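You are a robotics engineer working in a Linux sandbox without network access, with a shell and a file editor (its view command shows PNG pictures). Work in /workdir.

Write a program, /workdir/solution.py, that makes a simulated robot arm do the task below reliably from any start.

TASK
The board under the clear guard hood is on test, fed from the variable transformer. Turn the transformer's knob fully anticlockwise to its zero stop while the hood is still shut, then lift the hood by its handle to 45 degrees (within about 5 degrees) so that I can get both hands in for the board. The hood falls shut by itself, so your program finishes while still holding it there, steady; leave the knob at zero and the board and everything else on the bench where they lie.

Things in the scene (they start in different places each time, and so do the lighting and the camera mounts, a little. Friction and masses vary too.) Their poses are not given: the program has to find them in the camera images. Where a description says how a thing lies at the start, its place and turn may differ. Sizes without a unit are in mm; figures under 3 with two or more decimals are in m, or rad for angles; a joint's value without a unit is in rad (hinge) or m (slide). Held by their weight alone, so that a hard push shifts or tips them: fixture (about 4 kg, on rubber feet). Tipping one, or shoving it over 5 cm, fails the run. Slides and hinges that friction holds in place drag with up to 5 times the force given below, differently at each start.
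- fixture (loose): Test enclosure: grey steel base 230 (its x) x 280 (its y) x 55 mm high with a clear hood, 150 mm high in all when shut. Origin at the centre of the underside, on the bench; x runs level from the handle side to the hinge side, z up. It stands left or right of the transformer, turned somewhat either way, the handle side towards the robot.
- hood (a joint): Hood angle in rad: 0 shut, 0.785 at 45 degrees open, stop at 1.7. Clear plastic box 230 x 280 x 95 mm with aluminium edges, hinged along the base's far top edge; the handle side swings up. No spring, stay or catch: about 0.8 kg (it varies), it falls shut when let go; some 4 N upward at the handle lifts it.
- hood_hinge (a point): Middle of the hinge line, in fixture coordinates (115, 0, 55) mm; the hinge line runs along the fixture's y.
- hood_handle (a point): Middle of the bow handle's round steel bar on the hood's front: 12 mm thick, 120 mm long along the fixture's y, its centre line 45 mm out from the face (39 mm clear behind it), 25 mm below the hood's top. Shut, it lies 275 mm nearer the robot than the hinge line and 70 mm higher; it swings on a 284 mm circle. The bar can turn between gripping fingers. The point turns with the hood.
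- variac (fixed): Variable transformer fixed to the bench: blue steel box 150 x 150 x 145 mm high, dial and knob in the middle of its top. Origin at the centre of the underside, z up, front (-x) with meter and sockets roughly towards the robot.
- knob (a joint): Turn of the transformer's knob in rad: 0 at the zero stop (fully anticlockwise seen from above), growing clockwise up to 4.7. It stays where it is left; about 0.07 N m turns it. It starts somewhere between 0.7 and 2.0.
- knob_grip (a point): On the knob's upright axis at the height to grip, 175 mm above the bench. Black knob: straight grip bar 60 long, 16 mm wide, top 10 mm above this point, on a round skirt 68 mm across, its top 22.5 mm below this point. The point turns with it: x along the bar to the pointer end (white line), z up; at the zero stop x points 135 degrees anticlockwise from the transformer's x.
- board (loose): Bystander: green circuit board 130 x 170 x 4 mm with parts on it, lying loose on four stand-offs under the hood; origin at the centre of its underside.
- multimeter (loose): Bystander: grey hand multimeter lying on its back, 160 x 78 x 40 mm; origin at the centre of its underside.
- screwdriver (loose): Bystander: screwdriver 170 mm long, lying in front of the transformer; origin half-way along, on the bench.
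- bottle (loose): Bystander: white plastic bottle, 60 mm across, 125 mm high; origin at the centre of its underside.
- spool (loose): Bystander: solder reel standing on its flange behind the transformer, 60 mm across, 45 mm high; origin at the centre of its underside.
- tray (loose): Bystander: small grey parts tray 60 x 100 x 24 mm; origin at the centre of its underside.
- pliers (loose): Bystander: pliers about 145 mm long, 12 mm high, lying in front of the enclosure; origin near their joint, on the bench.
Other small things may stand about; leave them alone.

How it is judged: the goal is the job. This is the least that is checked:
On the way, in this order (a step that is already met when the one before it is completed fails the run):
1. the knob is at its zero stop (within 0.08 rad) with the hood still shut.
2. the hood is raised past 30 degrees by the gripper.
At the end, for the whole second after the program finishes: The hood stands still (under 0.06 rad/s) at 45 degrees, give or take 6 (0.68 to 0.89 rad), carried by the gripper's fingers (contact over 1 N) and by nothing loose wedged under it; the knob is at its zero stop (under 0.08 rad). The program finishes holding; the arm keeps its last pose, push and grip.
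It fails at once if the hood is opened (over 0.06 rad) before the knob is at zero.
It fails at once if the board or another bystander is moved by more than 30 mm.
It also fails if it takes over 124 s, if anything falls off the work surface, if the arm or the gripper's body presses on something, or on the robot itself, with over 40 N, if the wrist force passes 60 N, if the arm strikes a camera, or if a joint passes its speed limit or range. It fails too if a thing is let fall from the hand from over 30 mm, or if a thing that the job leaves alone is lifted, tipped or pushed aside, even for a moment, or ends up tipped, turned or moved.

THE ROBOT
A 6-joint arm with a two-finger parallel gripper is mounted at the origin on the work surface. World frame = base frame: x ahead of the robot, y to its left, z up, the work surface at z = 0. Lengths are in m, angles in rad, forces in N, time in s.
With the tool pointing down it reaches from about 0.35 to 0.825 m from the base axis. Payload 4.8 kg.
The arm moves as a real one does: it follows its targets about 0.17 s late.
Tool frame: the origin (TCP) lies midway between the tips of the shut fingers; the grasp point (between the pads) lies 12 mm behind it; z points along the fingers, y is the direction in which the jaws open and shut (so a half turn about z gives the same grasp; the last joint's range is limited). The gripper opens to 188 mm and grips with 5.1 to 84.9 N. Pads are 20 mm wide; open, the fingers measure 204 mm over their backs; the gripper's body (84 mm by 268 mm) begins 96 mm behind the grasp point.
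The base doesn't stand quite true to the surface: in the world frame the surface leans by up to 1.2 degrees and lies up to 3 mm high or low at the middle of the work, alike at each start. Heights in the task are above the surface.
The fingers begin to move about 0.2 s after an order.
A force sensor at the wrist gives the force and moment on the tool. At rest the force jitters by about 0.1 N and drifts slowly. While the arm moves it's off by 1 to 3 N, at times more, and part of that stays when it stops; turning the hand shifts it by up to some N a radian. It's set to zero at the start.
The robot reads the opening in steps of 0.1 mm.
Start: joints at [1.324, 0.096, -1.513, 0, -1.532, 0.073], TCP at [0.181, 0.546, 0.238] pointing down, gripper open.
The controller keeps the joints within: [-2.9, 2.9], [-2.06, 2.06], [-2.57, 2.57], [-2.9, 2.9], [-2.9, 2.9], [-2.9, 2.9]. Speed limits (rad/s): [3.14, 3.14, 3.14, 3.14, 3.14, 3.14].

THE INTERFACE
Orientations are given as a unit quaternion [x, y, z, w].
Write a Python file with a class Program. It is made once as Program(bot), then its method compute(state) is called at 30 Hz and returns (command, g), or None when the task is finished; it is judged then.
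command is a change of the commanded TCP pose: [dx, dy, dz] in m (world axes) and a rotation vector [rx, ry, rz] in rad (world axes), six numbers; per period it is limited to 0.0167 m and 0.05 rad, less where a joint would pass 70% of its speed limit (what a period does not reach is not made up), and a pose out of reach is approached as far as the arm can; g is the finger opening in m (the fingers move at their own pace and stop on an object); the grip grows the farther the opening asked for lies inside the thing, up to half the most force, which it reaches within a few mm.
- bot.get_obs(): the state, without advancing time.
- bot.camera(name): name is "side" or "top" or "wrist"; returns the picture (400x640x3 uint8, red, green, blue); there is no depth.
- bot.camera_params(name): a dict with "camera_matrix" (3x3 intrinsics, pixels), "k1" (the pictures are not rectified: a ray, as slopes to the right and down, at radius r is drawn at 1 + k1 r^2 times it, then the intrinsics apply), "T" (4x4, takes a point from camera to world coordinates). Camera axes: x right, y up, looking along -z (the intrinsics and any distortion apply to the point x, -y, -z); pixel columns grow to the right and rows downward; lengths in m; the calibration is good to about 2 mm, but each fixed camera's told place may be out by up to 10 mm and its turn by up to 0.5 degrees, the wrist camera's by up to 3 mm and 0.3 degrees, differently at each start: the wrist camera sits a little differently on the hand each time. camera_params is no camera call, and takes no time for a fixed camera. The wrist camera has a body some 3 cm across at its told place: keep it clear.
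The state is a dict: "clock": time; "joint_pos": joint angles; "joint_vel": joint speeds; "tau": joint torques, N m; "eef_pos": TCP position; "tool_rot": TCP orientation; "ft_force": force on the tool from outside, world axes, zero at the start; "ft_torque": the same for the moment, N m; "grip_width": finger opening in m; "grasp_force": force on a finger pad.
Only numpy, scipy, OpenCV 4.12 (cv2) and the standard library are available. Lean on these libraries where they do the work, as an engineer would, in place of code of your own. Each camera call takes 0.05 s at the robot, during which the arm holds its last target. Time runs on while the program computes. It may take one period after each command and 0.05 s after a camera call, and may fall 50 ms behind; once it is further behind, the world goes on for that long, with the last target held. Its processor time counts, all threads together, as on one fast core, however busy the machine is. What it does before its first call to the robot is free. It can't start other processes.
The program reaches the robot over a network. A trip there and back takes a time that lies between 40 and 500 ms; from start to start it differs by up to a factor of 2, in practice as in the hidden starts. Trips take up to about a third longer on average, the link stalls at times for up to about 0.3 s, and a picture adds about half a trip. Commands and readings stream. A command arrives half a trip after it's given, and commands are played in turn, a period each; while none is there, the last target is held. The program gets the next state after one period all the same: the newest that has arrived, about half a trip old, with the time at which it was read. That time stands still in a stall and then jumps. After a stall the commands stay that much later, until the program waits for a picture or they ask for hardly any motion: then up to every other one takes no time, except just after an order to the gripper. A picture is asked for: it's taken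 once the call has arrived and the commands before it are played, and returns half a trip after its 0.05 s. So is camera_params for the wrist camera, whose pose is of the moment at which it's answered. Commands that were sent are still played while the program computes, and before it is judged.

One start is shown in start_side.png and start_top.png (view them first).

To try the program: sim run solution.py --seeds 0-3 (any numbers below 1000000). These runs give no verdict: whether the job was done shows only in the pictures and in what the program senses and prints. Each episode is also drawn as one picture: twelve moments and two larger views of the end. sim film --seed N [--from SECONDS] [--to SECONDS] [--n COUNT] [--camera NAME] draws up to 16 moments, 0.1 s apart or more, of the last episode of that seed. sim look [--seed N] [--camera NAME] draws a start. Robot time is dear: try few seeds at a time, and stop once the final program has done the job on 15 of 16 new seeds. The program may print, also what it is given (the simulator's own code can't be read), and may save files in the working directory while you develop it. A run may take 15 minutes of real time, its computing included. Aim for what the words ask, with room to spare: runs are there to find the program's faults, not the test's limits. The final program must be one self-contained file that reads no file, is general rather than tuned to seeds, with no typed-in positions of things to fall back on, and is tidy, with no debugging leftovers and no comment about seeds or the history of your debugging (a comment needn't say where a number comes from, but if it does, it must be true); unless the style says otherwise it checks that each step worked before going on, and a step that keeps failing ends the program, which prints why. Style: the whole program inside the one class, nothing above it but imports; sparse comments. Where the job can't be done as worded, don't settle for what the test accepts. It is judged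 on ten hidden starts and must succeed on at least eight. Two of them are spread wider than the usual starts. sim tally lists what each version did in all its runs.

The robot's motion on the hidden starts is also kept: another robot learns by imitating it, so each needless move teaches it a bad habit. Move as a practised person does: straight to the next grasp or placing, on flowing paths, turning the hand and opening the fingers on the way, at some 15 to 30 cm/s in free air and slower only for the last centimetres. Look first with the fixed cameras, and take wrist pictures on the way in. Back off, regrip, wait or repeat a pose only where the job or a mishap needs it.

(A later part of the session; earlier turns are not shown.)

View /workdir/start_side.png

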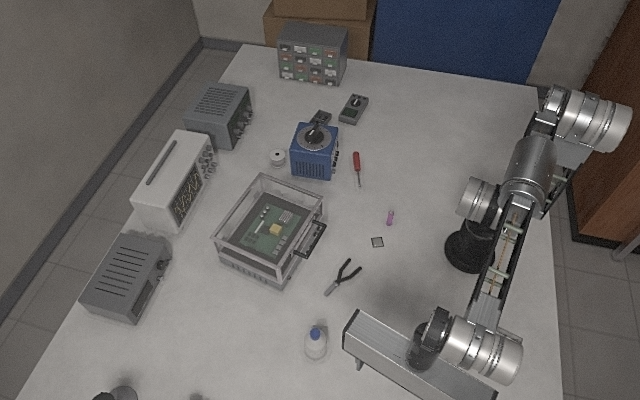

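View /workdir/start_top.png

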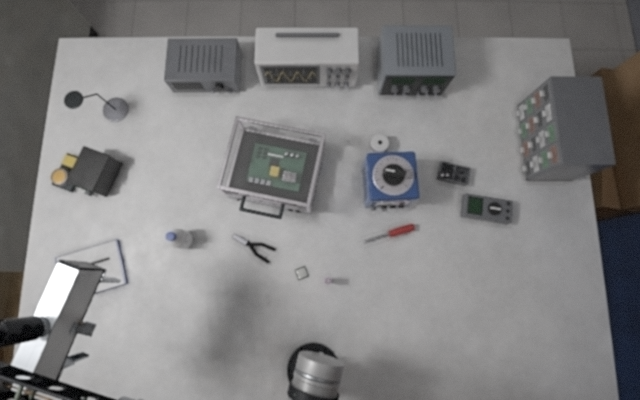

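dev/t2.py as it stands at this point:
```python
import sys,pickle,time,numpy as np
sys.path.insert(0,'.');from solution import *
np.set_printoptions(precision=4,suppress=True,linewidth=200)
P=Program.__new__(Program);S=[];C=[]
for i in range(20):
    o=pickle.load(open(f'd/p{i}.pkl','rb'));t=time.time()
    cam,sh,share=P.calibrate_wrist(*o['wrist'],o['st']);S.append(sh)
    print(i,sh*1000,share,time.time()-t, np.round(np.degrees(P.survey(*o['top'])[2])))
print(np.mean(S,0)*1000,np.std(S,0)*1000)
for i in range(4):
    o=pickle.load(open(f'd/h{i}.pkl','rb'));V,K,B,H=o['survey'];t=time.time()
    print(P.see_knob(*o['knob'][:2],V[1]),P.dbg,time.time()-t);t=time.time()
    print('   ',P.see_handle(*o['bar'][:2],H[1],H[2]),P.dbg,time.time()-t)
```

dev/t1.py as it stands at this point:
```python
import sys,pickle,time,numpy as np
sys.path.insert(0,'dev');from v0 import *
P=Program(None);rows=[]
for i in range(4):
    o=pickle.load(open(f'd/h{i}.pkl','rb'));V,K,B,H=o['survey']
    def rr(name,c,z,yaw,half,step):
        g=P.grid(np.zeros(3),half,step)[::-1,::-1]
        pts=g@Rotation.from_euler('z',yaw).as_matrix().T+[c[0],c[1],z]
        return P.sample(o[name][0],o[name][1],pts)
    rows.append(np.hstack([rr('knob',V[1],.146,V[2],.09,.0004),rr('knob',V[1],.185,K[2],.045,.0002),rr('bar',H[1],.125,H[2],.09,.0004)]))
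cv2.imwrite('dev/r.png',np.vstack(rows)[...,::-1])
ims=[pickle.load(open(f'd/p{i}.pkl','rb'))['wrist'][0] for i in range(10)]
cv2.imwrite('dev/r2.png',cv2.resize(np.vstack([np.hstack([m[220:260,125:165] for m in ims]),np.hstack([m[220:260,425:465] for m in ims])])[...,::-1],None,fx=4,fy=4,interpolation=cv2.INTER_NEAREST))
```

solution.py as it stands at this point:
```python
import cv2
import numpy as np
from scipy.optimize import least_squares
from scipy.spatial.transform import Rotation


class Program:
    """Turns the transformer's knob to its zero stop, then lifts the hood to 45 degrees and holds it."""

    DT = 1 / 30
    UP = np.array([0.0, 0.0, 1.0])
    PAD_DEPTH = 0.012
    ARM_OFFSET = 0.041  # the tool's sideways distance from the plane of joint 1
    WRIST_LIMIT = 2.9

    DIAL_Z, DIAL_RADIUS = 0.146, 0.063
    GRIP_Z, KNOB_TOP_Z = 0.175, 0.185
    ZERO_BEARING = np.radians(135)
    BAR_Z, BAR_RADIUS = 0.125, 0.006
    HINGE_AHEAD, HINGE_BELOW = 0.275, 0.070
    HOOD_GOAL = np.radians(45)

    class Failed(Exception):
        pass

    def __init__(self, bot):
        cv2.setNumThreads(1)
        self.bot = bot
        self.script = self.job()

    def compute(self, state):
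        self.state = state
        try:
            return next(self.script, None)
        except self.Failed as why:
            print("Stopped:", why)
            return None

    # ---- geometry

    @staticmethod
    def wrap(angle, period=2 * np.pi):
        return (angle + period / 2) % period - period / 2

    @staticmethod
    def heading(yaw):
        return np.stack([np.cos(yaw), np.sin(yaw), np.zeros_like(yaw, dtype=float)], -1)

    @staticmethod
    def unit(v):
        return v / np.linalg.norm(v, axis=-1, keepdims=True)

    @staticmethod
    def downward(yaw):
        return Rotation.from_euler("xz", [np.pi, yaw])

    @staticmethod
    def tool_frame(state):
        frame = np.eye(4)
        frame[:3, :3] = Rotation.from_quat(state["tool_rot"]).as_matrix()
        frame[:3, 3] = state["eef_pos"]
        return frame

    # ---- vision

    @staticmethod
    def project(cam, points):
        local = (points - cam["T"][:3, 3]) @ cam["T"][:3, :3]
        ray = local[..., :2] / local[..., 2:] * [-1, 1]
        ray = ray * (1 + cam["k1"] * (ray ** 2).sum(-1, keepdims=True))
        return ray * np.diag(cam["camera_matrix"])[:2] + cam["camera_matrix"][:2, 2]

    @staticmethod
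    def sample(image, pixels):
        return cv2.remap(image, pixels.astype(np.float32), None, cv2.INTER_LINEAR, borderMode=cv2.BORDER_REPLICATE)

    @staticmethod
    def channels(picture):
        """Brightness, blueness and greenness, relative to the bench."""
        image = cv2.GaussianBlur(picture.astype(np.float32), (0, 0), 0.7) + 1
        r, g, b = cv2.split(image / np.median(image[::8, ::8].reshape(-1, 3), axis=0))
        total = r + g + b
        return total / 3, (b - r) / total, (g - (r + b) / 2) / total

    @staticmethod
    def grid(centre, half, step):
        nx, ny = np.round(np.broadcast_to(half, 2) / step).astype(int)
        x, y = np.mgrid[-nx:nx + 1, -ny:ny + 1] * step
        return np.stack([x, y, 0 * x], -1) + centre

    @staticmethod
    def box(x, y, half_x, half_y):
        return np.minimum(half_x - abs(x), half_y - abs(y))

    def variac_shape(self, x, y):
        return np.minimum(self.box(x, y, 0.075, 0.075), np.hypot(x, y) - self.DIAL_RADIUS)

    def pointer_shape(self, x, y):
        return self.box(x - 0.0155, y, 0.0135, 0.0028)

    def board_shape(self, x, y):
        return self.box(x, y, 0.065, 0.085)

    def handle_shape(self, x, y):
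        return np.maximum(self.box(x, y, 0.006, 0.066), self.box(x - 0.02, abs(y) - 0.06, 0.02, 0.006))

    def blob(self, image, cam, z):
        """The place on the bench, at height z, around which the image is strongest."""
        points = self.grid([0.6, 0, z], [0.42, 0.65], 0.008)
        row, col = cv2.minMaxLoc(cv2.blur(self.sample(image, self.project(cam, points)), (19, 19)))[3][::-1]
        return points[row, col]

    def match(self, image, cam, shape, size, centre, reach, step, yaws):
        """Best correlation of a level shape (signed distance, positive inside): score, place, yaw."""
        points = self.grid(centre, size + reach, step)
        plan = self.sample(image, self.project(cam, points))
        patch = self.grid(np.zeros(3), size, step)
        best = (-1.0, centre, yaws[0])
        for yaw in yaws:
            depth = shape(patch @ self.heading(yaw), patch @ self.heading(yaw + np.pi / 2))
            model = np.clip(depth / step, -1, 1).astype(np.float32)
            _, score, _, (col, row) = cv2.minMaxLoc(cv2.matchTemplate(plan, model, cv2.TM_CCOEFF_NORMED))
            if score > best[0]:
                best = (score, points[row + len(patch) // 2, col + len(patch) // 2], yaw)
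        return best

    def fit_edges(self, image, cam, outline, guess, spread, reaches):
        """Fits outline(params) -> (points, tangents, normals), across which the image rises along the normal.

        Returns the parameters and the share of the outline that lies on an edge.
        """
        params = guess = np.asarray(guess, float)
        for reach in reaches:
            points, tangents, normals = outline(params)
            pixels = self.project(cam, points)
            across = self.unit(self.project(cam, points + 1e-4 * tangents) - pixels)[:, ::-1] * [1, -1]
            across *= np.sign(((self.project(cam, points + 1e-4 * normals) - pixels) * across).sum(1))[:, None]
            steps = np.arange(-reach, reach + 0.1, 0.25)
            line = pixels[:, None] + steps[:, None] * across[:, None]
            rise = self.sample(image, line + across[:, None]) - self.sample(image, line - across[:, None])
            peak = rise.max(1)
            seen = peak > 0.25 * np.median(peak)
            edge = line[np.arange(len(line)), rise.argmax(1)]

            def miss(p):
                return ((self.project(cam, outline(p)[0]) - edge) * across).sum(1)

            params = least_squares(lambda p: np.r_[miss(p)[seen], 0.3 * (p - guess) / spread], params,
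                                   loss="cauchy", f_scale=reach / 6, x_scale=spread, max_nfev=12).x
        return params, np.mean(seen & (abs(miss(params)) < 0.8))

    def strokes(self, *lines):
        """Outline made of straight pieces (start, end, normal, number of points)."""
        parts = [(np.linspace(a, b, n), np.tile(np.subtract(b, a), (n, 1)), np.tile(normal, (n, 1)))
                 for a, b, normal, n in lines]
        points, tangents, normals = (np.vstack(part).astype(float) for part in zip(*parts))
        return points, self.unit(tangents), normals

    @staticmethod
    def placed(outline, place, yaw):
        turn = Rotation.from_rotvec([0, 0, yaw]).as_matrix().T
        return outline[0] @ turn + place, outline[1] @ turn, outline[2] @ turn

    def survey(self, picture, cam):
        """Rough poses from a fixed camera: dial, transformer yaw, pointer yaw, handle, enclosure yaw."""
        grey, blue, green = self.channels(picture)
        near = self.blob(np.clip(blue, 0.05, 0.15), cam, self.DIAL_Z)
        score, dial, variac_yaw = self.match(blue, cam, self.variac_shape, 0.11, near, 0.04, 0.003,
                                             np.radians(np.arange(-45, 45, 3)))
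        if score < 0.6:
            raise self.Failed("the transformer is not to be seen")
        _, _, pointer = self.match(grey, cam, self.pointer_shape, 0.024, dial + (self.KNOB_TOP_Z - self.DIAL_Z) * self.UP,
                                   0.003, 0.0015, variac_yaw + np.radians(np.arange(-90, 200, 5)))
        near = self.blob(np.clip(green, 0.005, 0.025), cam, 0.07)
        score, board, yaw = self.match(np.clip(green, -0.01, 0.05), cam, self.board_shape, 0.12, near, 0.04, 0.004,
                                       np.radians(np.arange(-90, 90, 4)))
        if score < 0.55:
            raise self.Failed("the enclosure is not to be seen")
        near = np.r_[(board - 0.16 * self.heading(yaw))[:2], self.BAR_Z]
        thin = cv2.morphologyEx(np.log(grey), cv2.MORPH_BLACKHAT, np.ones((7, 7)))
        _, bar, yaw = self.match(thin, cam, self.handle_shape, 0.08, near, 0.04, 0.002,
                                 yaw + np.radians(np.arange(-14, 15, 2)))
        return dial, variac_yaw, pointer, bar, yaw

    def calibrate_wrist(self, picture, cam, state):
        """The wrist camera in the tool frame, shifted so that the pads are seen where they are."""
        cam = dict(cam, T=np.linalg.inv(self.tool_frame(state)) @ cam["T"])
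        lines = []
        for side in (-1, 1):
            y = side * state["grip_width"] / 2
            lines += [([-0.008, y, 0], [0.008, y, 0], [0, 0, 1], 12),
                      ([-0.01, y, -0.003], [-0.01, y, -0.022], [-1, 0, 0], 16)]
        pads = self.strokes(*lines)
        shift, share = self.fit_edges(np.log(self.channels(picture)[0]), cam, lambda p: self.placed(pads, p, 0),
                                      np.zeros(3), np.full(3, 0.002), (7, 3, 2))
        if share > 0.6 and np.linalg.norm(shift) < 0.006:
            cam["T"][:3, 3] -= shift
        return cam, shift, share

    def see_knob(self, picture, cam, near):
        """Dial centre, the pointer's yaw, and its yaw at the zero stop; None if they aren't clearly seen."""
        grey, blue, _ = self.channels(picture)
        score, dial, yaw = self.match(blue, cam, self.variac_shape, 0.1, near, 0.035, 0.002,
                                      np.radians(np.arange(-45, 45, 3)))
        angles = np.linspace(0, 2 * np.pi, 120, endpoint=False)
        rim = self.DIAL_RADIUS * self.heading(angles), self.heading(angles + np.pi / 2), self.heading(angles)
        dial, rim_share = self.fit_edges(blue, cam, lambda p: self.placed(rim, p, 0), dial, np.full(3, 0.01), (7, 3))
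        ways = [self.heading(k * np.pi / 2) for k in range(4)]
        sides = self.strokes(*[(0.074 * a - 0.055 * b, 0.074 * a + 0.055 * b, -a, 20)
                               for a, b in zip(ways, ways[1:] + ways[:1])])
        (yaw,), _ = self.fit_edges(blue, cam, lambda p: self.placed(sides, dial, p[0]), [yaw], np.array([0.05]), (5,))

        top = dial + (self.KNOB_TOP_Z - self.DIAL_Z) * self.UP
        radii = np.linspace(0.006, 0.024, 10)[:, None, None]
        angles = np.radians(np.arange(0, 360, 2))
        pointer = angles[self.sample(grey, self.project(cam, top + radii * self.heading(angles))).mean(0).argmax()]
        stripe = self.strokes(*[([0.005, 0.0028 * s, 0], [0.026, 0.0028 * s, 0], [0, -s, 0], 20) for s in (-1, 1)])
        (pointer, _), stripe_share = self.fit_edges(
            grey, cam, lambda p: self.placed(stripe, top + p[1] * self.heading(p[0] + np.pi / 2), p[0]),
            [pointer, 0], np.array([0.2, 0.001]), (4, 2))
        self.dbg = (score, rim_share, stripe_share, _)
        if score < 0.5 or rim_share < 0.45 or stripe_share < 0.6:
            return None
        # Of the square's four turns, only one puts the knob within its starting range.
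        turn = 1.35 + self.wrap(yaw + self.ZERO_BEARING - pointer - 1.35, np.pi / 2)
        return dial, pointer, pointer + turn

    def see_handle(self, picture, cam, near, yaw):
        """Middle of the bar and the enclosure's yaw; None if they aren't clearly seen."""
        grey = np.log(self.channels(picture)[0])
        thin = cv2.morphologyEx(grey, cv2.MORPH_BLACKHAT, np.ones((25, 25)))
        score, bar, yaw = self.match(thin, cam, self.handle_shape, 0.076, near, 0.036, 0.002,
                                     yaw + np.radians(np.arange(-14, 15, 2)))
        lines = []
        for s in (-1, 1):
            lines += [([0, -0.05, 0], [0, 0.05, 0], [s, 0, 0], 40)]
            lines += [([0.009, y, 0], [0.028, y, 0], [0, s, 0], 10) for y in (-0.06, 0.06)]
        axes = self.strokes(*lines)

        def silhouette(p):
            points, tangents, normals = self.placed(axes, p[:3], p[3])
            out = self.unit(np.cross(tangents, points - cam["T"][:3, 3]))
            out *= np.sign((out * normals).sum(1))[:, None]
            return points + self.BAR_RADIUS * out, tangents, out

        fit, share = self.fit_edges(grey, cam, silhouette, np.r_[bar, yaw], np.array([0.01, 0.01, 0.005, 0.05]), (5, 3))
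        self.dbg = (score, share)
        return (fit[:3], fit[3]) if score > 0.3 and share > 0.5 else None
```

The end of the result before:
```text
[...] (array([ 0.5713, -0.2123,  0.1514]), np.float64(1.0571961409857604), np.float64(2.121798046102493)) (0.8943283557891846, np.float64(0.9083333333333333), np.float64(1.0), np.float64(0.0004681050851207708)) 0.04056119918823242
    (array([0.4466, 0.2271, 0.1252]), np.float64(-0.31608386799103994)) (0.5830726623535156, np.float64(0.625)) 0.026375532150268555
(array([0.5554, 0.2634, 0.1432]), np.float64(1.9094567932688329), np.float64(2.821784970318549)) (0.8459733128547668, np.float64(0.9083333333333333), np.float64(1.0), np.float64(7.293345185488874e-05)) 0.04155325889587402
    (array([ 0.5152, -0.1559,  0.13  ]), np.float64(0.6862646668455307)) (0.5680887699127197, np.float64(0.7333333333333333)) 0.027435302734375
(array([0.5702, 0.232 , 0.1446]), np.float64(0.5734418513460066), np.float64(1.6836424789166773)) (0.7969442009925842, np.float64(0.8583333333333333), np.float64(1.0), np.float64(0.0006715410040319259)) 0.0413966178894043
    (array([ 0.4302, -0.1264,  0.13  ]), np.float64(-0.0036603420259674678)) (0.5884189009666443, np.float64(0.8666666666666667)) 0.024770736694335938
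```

```bash
cd /workdir; sed -i 's/\[-0.008, y, 0\], \[0.008, y, 0\]/[-0.008, y, -0.0025], [0.008, y, -0.0025]/; s/\[-0.01, y, -0.003\], \[-0.01, y, -0.022\]/[-0.01, y, -0.005], [-0.01, y, -0.024]/' solution.py
cat > dev/t3.py <<'E'
import sys,pickle,time,numpy as np
sys.path.insert(0,'.')
src=open('solution.py').read().replace("        return params, np.mean(","        self.m=miss(params);self.e=edge\n        return params, np.mean(")
np.set_printoptions(precision=1,suppress=True,linewidth=250)
for rep in ('np.log(self.channels(picture)[0])\n        thin','self.channels(picture)[0]\n        thin'):
  exec(src.replace('np.log(self.channels(picture)[0])\n        thin',rep))
  P=Program.__new__(Program)
  for i in range(4):
    o=pickle.load(open(f'd/h{i}.pkl','rb'));V,K,B,H=o['survey']
    r=P.see_handle(*o['bar'][:2],H[1],H[2]);print(r[0]*1000,np.degrees(r[1]),P.dbg)
    m=P.m;print('  ',*[m[a:b:c] for a,b,c in((0,40,5),(40,50,2),(50,60,2),(60,100,5),(100,110,2),(110,120,2))])
E
python3 dev/t3.py
```

```text
[402.3 325.8 122.4] -22.861332786467482 (0.567429780960083, np.float64(0.675))
   [1.2 0.9 0.3 0.8 0.5 0.2 0.7 0.6] [ 0.1  0.1  0.1 -0.1 -0.1] [1.3 1.3 2.  1.8 1.8] [0.6 0.4 0.6 0.4 0.7 0.5 0.8 0.4] [1.9 1.9 2.1 2.1 2.1] [-0.  -0.1 -0.1  0.2  0.2]
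[446.6 227.1 125.2] -18.110271608056845 (0.5830726623535156, np.float64(0.625))
   [0.7 0.1 0.3 0.2 0.7 0.6 0.8 0.2] [ 0.1  0.2  0.2 -0.  -0. ] [2.2 2.2 2.2 2.3 2.3] [0.3 0.4 0.2 0.3 0.3 0.9 1.  1.1] [1.4 1.3 1.3 1.3 1.3] [ 0.1  0.   0.  -0.  -0. ]
[ 515.2 -155.9  130. ] 39.32006903920042 (0.5680887699127197, np.float64(0.7333333333333333))
   [ 0.2  0.3  0.3  0.6  0.7 -0.1  0.2  0.3] [-0.  -0.  -0.   0.2  0.2] [0.7 0.7 0.7 0.9 0.9] [1.  1.  0.9 0.1 0.8 0.3 0.2 0.2] [0.7 1.3 1.3 0.5 1.3] [ 0.   0.  -0.2  0.6  0.6]
[ 430.2 -126.4  130. ] -0.20972214966230107 (0.5884189009666443, np.float64(0.8666666666666667))
   [-0.   0.2  0.5  0.7  0.2  0.5  0.7  0.8] [-0.  -0.  -0.  -0.   0.2] [0.6 0.6 0.6 0.6 0.6] [0.3 0.3 0.3 0.8 0.8 0.5 0.5 0.5] [1.3 1.3 1.3 1.3 1.3] [0.1 0.1 0.1 0.1 0.1]
[403.  326.4 124.9] -22.617538136187616 (0.6559582352638245, np.float64(0.9583333333333334))
   [-0.1  0.4  0.2 -0.   0.5  0.2 -0.   0.5] [-0.1 -0.1  0.4  0.4  0.3] [0.7 0.5 0.5 0.2 0.2] [0.3 0.5 0.3 0.5 0.3 0.5 0.  0.5] [0.6 0.6 0.6 0.9 0.9] [0.5 0.8 0.  0.  0.3]
[447.  227.8 126.8] -17.971500993053695 (0.6042390465736389, np.float64(0.9166666666666666))
   [ 0.5 -0.  -0.   0.3  0.5  0.5  0.   0.3] [0.1 0.1 0.1 0.1 0.1] [0.5 0.5 0.5 0.5 0.5] [-0.3  0.5  0.2  0.2  0.2  0.2  0.2  0.2] [1.4 1.4 1.4 1.4 1.4] [0.2 0.2 0.2 0.2 0.2]
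[ 515.  -155.5  131. ] 39.249635331758576 (0.5928501486778259, np.float64(1.0))
   [ 0.3  0.2 -0.3 -0.3 -0.  -0.   0.2  0.2] [-0.   0.2  0.2  0.3  0.3] [0.2 0.5 0.5 0.5 0.5] [0.3 0.  0.  0.  0.  0.  0.1 0.1] [0.5 0.5 0.5 0.3 0.2] [0.3 0.3 0.3 0.3 0. ]
[ 430.4 -126.3  131.7] -0.22906076482296675 (0.6305564045906067, np.float64(0.975))
   [-0.1  0.2  0.4 -0.1  0.1  0.4  0.6  0.1] [0.8 0.9 0.1 0.1 0.1] [0.7 0.7 0.7 0.7 0.7] [ 0.3  0.3  0.1  0.1 -0.1 -0.1  0.7  0.4] [0.7 0.7 0.7 0.7 0.7] [0.1 0.1 0.1 0.1 0.1]
```

```bash
cd /workdir; python3 - <<'E'
s=open('solution.py').read()
s=s.replace("grey = np.log(self.channels(picture)[0])\n","grey = self.channels(picture)[0]\n").replace("self.fit_edges(np.log(self.channels(picture)[0]), cam","self.fit_edges(self.channels(picture)[0], cam")
s+='''
    # ---- motion

    def step(self, pos, yaw):
        rot = self.downward(yaw)
        command = np.r_[pos - self.pos, (rot * self.rot.inv()).as_rotvec()]
        self.pos, self.yaw, self.rot = pos, yaw, rot
        return command, self.opening

    def wait(self, seconds, done=lambda: False):
        for _ in range(round(seconds / self.DT)):
            if done():
                return True
            yield np.zeros(6), self.opening
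        return done()

    def progress(self, cruise, start, stop):
        """Fractions of a move, one per period: `cruise` seconds' worth at full speed, with smooth ramps."""
        total = max(cruise + (start + stop) / 2, start + stop)
        t = np.arange(self.DT / 2, total, self.DT)
        speed = (np.sin(np.pi / 2 * np.minimum(t / start, 1)) * np.sin(np.pi / 2 * np.minimum((total - t) / stop, 1))) ** 2
        return np.cumsum(speed) / speed.sum()

    def travel(self, controls, yaw, speed=0.27, stop=0.6, turn=(0.0, 1.0)):
        """Follows a Bezier curve, turning the hand over the given part of it."""
        curve = BPoly(np.array([self.pos, *controls])[:, None], [0, 1])
        u = np.linspace(0, 1, 200)
        length = np.r_[0, np.cumsum(np.linalg.norm(np.diff(curve(u), axis=0), axis=1) + 1e-9)]
        first = self.yaw
        cruise = max(length[-1] / speed, abs(yaw - first) / (turn[1] - turn[0]) / 0.8)
        for s in self.progress(cruise, 0.4, stop):
            turned = np.sin(np.pi / 2 * np.interp(s, turn, [0, 1])) ** 2
            yield self.step(curve(np.interp(s * length[-1], length, u)), first + turned * (yaw - first))

    def wrist_angle(self, pos, yaw):
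        return np.arctan2(pos[1], pos[0]) + np.arcsin(self.ARM_OFFSET / np.hypot(*pos[:2])) - yaw

    def look(self):
        yield from self.wait(0.15)
        picture = self.bot.camera("wrist")
        self.state = self.bot.get_obs()
        return picture, dict(self.wrist, T=self.tool_frame(self.state) @ self.wrist["T"])

    def job(self):
        dial, variac_yaw, pointer, bar, hood_yaw = self.survey(self.bot.camera("top"), self.bot.camera_params("top"))
        self.wrist, _, _ = self.calibrate_wrist(self.bot.camera("wrist"), self.bot.camera_params("wrist"), self.bot.get_obs())
        self.state = self.bot.get_obs()
        self.pos, self.rot = self.state["eef_pos"], Rotation.from_quat(self.state["tool_rot"])
        self.yaw = self.state["joint_pos"][0] - self.state["joint_pos"][5]
        self.opening = 0.045
        hover = dial + 0.085 * self.UP
        yield from self.travel([hover], pointer)
        picture, cam = yield from self.look()
        print(self.state['eef_pos'] - self.pos, self.state['joint_vel'])
        self.pos = self.state['eef_pos']
        seen, pointer, zero = self.see_knob(picture, cam, dial)
        print(seen, pointer, zero, self.dbg)
        bar = bar + (seen - dial) * [1, 1, 0]
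        grip = seen + (self.GRIP_Z - self.DIAL_Z - self.PAD_DEPTH) * self.UP
        yield from self.travel([grip + 0.04 * self.UP, grip], pointer, 0.15, turn=(0, 0.6))
        self.opening = 0.0
        yield from self.wait(1.2)
        for s in self.progress((zero - pointer) / 1.0, 0.4, 0.6):
            yield self.step(self.pos, pointer + s * (zero - 0.05 - pointer))
        for i in range(30):
            yield self.step(self.pos, self.yaw + 0.005)
        yield from self.wait(0.6)
        self.opening = 0.045
        yield from self.wait(0.8)
        hover = bar + 0.075 * self.UP
        yield from self.travel([self.pos + 0.08 * self.UP, 0.7 * self.pos + 0.3 * hover + 0.06 * self.UP, hover], hood_yaw + np.pi / 2, turn=(0.1, 1))
        picture, cam = yield from self.look()
        print(self.state['eef_pos'] - self.pos, self.state['joint_vel'], bar, hood_yaw)
        bar, hood_yaw = self.see_handle(picture, cam, bar, hood_yaw)
        print(bar, hood_yaw, self.dbg)
        grip = bar - 0.018 * self.UP
        yield from self.travel([grip + 0.06 * self.UP, grip], hood_yaw + np.pi / 2, 0.15, turn=(0, 0.6))
        self.opening = 0.0
        yield from self.wait(1.2)
        ahead = self.heading(hood_yaw)
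        arm = -self.HINGE_AHEAD * ahead + self.HINGE_BELOW * self.UP
        for s in self.progress(2.0, 0.6, 0.8):
            yield self.step(grip - arm + Rotation.from_rotvec(s * self.HOOD_GOAL * np.cross(self.UP, ahead)).apply(arm), self.yaw)
        yield from self.wait(1.5)
'''
s=s.replace("from scipy.optimize","from scipy.interpolate import BPoly\nfrom scipy.optimize")
open('solution.py','w').write(s)
E
cat > dev/wrap.txt <<'E'

import pickle as _pk, os as _os
_P = Program
class _Bot:
    def __init__(s, b, rec): s.b=b; s.rec=rec
    def get_obs(s): return s.b.get_obs()
    def camera(s, n):
        im=s.b.camera(n); s.rec['pics'].append((n, im, s.b.get_obs())); return im
    def camera_params(s, n):
        p=s.b.camera_params(n); s.rec['par'][n]=p; return p
class Program(_P):
    def __init__(s, bot):
        np.set_printoptions(precision=4, suppress=True, linewidth=200)
        s.rec={'pics':[], 'par':{}, 'log':[], 'calls':[]}
        super().__init__(_Bot(bot, s.rec))
        for name in ('see_knob','see_handle','survey'):
            def w(*a, f=getattr(s,name), name=name):
                r=f(*a); s.rec['calls'].append((name,a,r)); return r
            setattr(s,name,w)
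    def compute(s, st):
        try:
            r=super().compute(st)
        except Exception:
            import traceback; print(traceback.format_exc()); r=None
        if hasattr(s,'pos'): s.rec['log'].append((st, s.pos.copy(), s.yaw, s.opening))
        if r is None:
            _pk.dump(s.rec, open('/workdir/d/last.pkl','wb'))
        return r
E
cat > dev/go.sh <<'E'
#!/bin/bash
cd /workdir; cat ${SRC:-solution.py} dev/wrap.txt > dev/logged.py
for s in "$@"; do rm -f d/last.pkl; sim run dev/logged.py --seeds $s | grep -v '^1 run'; mv d/last.pkl d/r$s.pkl; done
E
chmod +x dev/go.sh
cat > dev/plot.py <<'E'
import sys,pickle,numpy as np,cv2
from scipy.spatial.transform import Rotation as R
def panel(t,Y,name,W=900,H=170):
    im=np.full((H,W,3),255,np.uint8);Y=np.atleast_2d(np.array(Y).T).T if np.ndim(Y)>1 else np.array(Y)[:,None]
    lo,hi=Y.min(),Y.max();lo-=.05*(hi-lo)+1e-6;hi+=.05*(hi-lo)
    X=lambda t_:(t_/t[-1]*(W-1));V=lambda y:(H-1-(y-lo)/(hi-lo)*(H-1))
    for k in range(int(t[-1])+1): cv2.line(im,(int(X(k)),0),(int(X(k)),H),(225,)*3);cv2.putText(im,str(k),(int(X(k)),H-3),0,.3,(90,)*3)
    cv2.line(im,(0,int(V(0))),(W,int(V(0))),(170,)*3)
    for j in range(Y.shape[1]): cv2.polylines(im,[np.c_[X(t),V(Y[:,j])].astype(np.int32)],0,[(0,0,220),(0,160,0),(220,0,0)][j],1,cv2.LINE_AA)
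    cv2.putText(im,'%s  [%.3g, %.3g]'%(name,Y.min(),Y.max()),(5,14),0,.5,(0,0,0));im[-1]=0;im[:,-1]=0
    return im
cols=[]
for s in sys.argv[1:]:
    L=pickle.load(open(f'd/r{s}.pkl','rb'))['log'];g=lambda k:np.array([l[0][k] for l in L]);t=g('clock')
    cmd=np.array([l[1] for l in L]);yaw=np.unwrap(R.from_quat(g('tool_rot')).as_euler('xyz')[:,2])
    p=g('eef_pos');sp=np.linalg.norm(p[3:]-p[:-3],axis=1)/np.maximum(t[3:]-t[:-3],.05)
    cols.append(np.vstack([panel(t,g('ft_force'),s+' F'),panel(t,g('ft_torque')[:,2],'Mz'),panel(t,np.clip(p-cmd,-.008,.008)*1000,'pos-cmd'),panel(t,np.c_[yaw,[l[2] for l in L]],'yaw'),panel(t,np.c_[np.minimum(g('grip_width'),.05)*1000,g('grasp_force')],'grip'),panel(t[3:],sp,'speed')]))
cv2.imwrite('dev/r.png',np.hstack(cols) if len(cols)<3 else np.vstack([np.hstack(cols[i:i+2]) for i in range(0,len(cols),2)]))
E
sed -i 's/P.survey(\*o\[.top.\])\[2\]/0/' dev/t2.py; OMP_NUM_THREADS=1 python3 dev/t2.py | sed -n 1,21p; dev/go.sh 6 13; python3 dev/plot.py 6 13
```

View /workdir/dev/r.png

```text
0 [-2.0075  0.4315  0.5068] 0.8392857142857143 0.017510175704956055 0.0
1 [-0.9901 -1.8202  0.5208] 1.0 0.011678695678710938 0.0
2 [-1.7895  0.741   1.7088] 1.0 0.011391878128051758 0.0
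3 [ 0.3626  0.2186 -0.2261] 1.0 0.010838031768798828 0.0
4 [0.8148 0.4142 3.0712] 0.9285714285714286 0.01355886459350586 0.0
5 [2.5364 0.793  2.3669] 1.0 0.012470245361328125 0.0
6 [ 0.0472  1.0707 -1.1343] 1.0 0.01157832145690918 0.0
7 [-0.0634 -0.3496  0.2593] 0.9821428571428571 0.010586023330688477 0.0
8 [-0.373  -0.743   0.6419] 1.0 0.01136326789855957 0.0
9 [0.3661 1.4769 0.4983] 1.0 0.011390924453735352 0.0
10 [-1.3635 -1.7412  2.2707] 1.0 0.012053489685058594 0.0
11 [-1.9737  1.4368  2.2514] 0.8392857142857143 0.011349916458129883 0.0
12 [ 1.2522 -0.2454 -0.8686] 1.0 0.010525703430175781 0.0
13 [0.3736 1.8643 0.0067] 1.0 0.010510683059692383 0.0
14 [-0.9888  0.7326  0.5775] 1.0 0.010503292083740234 0.0
15 [ 0.4017 -2.6691 -0.8291] 1.0 0.01059579849243164 0.0
16 [-1.4077 -0.2196 -0.3228] 1.0 0.010459184646606445 0.0
17 [ 2.0856 -0.3202 -0.6191] 1.0 0.010219573974609375 0.0
18 [-1.3761  0.4964 -0.7738] 1.0 0.011031627655029297 0.0
19 [-0.1122 -1.5669  1.2028] 0.9821428571428571 0.010265588760375977 0.0
[-0.2103  0.      0.5555] [1.2585 1.1841 1.2023]
seed 6: ran (22.2 s, 0.13 s of it while the program computed)
  peaks (forces smoothed over 0.04 s; joint_speed as a share of its limit): {'wrist_N': 12.22, 'joint_speed': 0.47}
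  printed:
    [0.0004 0.0014 0.0068] [-0.0044  0.0189  0.0222  0.0035 -0.0054 -0.0034]
    [ 0.5719 -0.2127  0.1499] 1.0607960886388281 2.1182294843112857 (0.8927514553070068, np.float64(0.9), np.float64(1.0), np.float64(0.0003805343873115385))
    [0.0004 0.0004 0.0017] [ 0.0015  0.0173  0.0019 -0.0087  0.0084  0.0135] [0.4451 0.2264 0.125 ] -0.3141592653589793
    [0.4465 0.2285 0.1242] -0.31792883226780105 (0.6008066534996033, np.float64(0.925))
seed 6 drawn, picture: /workdir/pics/film_25_6.png
seed 13: ran (20.94 s, 0.13 s of it while the program computed)
  peaks (forces smoothed over 0.04 s; joint_speed as a share of its limit): {'wrist_N': 13.68, 'joint_speed': 0.31}
  printed:
    [0.001  0.0013 0.0066] [-0.001   0.0051  0.0075  0.005  -0.002  -0.0033]
    [0.5686 0.2334 0.1444] 0.5760281947038094 1.682085614483583 (0.7811538577079773, np.float64(0.8583333333333333), np.float64(1.0), np.float64(0.0006448502567116998))
    [0.0001 0.0001 0.0007] [-0.0035 -0.0008 -0.0089 -0.0004  0.0052 -0.0065] [ 0.431  -0.1259  0.125 ] -0.034906585039886584
    [ 0.4277 -0.128   0.1294] -0.004705816990751708 (0.6363738775253296, np.float64(0.9833333333333333))
seed 13 drawn, picture: /workdir/pics/film_26_13.png
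```

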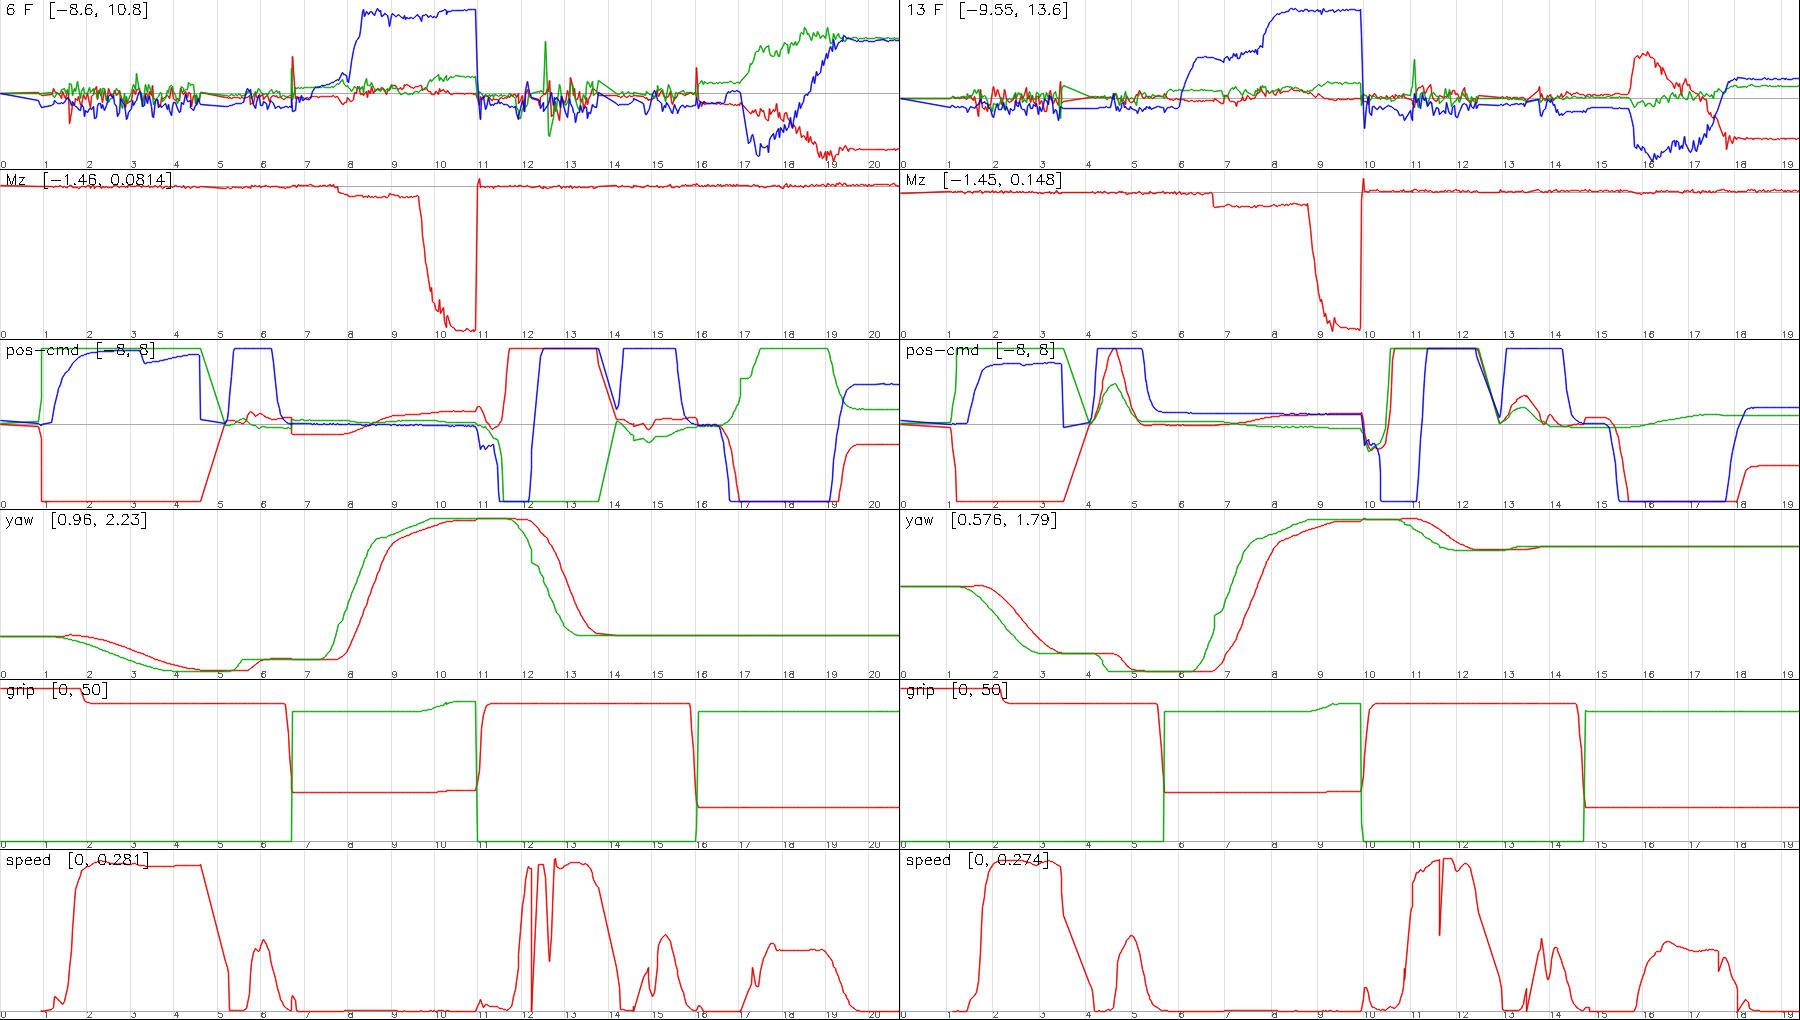

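View /workdir/pics/film_25_6.png

```bash
cd /workdir; python3 - <<'E'
import pickle,numpy as np
from scipy.spatial.transform import Rotation as R
for s,a,b in((6,9.3,10.2),(13,8.5,9.4)):
    r=pickle.load(open(f'd/r{s}.pkl','rb'));z=r['calls'][1][2][2]
    for st,p,y,o in r['log'][::2]:
        if a<st['clock']<b: print(s,'%.2f %.3f %.2f %.4f'%(st['clock'],R.from_quat(st['tool_rot']).as_euler('xyz')[2]-z,st['ft_torque'][2],st['grip_width']))
    print(r['log'][-1][0]['grip_width'])
E
```

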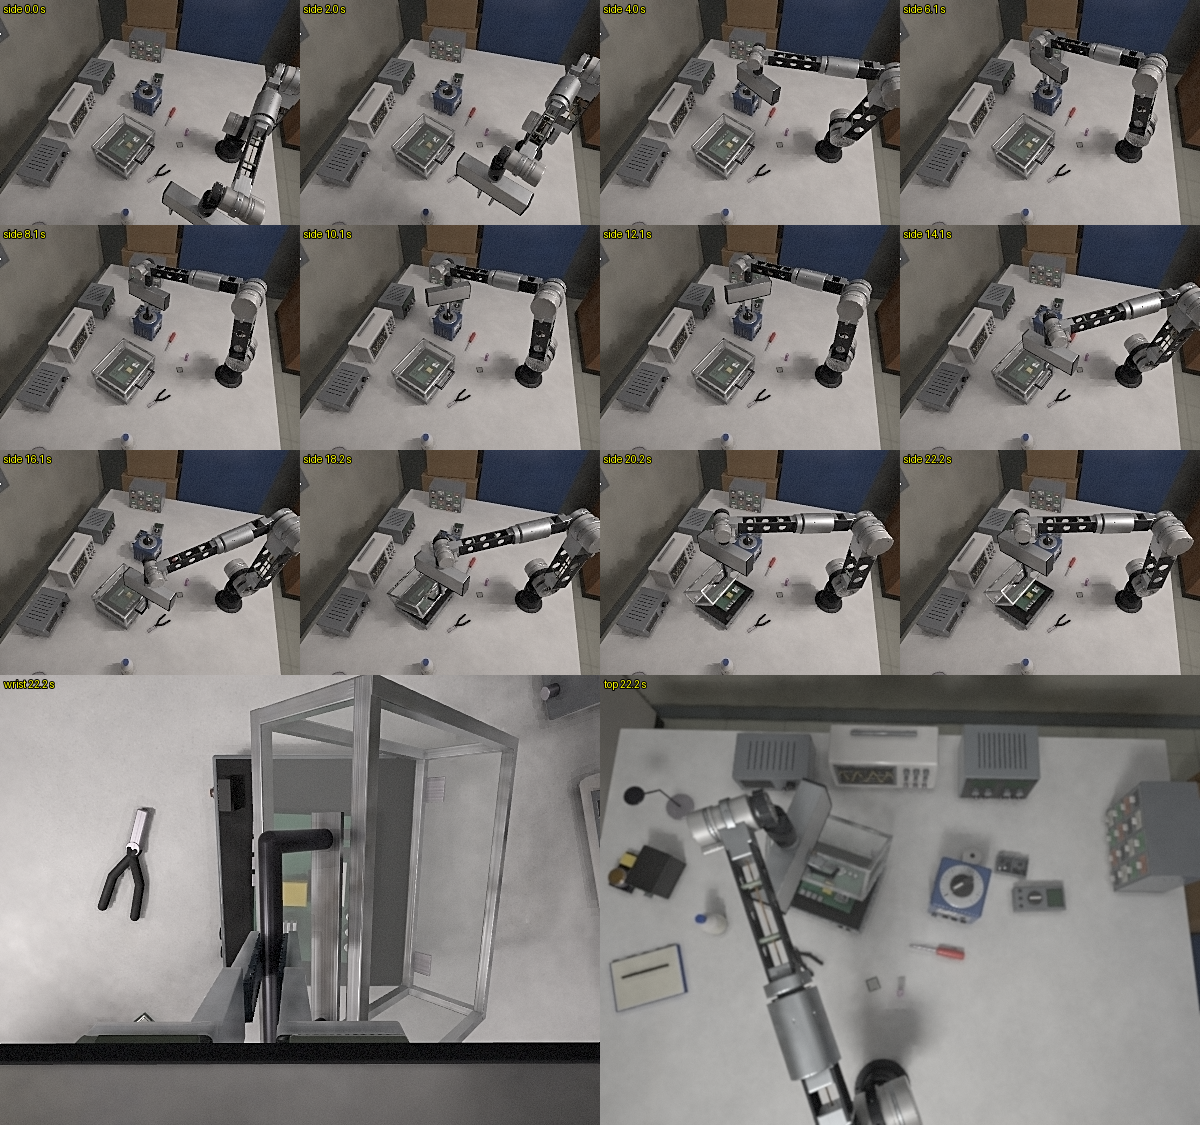

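```text
6 9.34 -0.041 -0.11 0.0158
6 9.40 -0.033 -0.11 0.0158
6 9.50 -0.019 -0.11 0.0158
6 9.57 -0.009 -0.10 0.0158
6 9.63 0.000 -0.10 0.0158
6 9.70 0.008 -0.33 0.0158
6 9.77 0.015 -0.64 0.0158
6 9.81 0.020 -0.80 0.0158
6 9.90 0.030 -1.06 0.0159
6 9.96 0.038 -1.15 0.0159
6 10.02 0.045 -1.22 0.0160
6 10.09 0.054 -1.26 0.0161
6 10.15 0.062 -1.28 0.0162
0.011023999999999999
13 8.52 -0.028 -0.12 0.0158
13 8.62 -0.013 -0.13 0.0158
13 8.70 -0.001 -0.13 0.0158
13 8.76 0.008 -0.14 0.0158
13 8.82 0.016 -0.21 0.0158
13 8.90 0.025 -0.60 0.0158
13 8.97 0.032 -0.84 0.0159
13 9.03 0.039 -1.04 0.0159
13 9.09 0.047 -1.12 0.0159
13 9.15 0.054 -1.29 0.0160
13 9.22 0.063 -1.36 0.0161
13 9.30 0.073 -1.41 0.0162
13 9.37 0.079 -1.30 0.0162
0.011023999999999999
```

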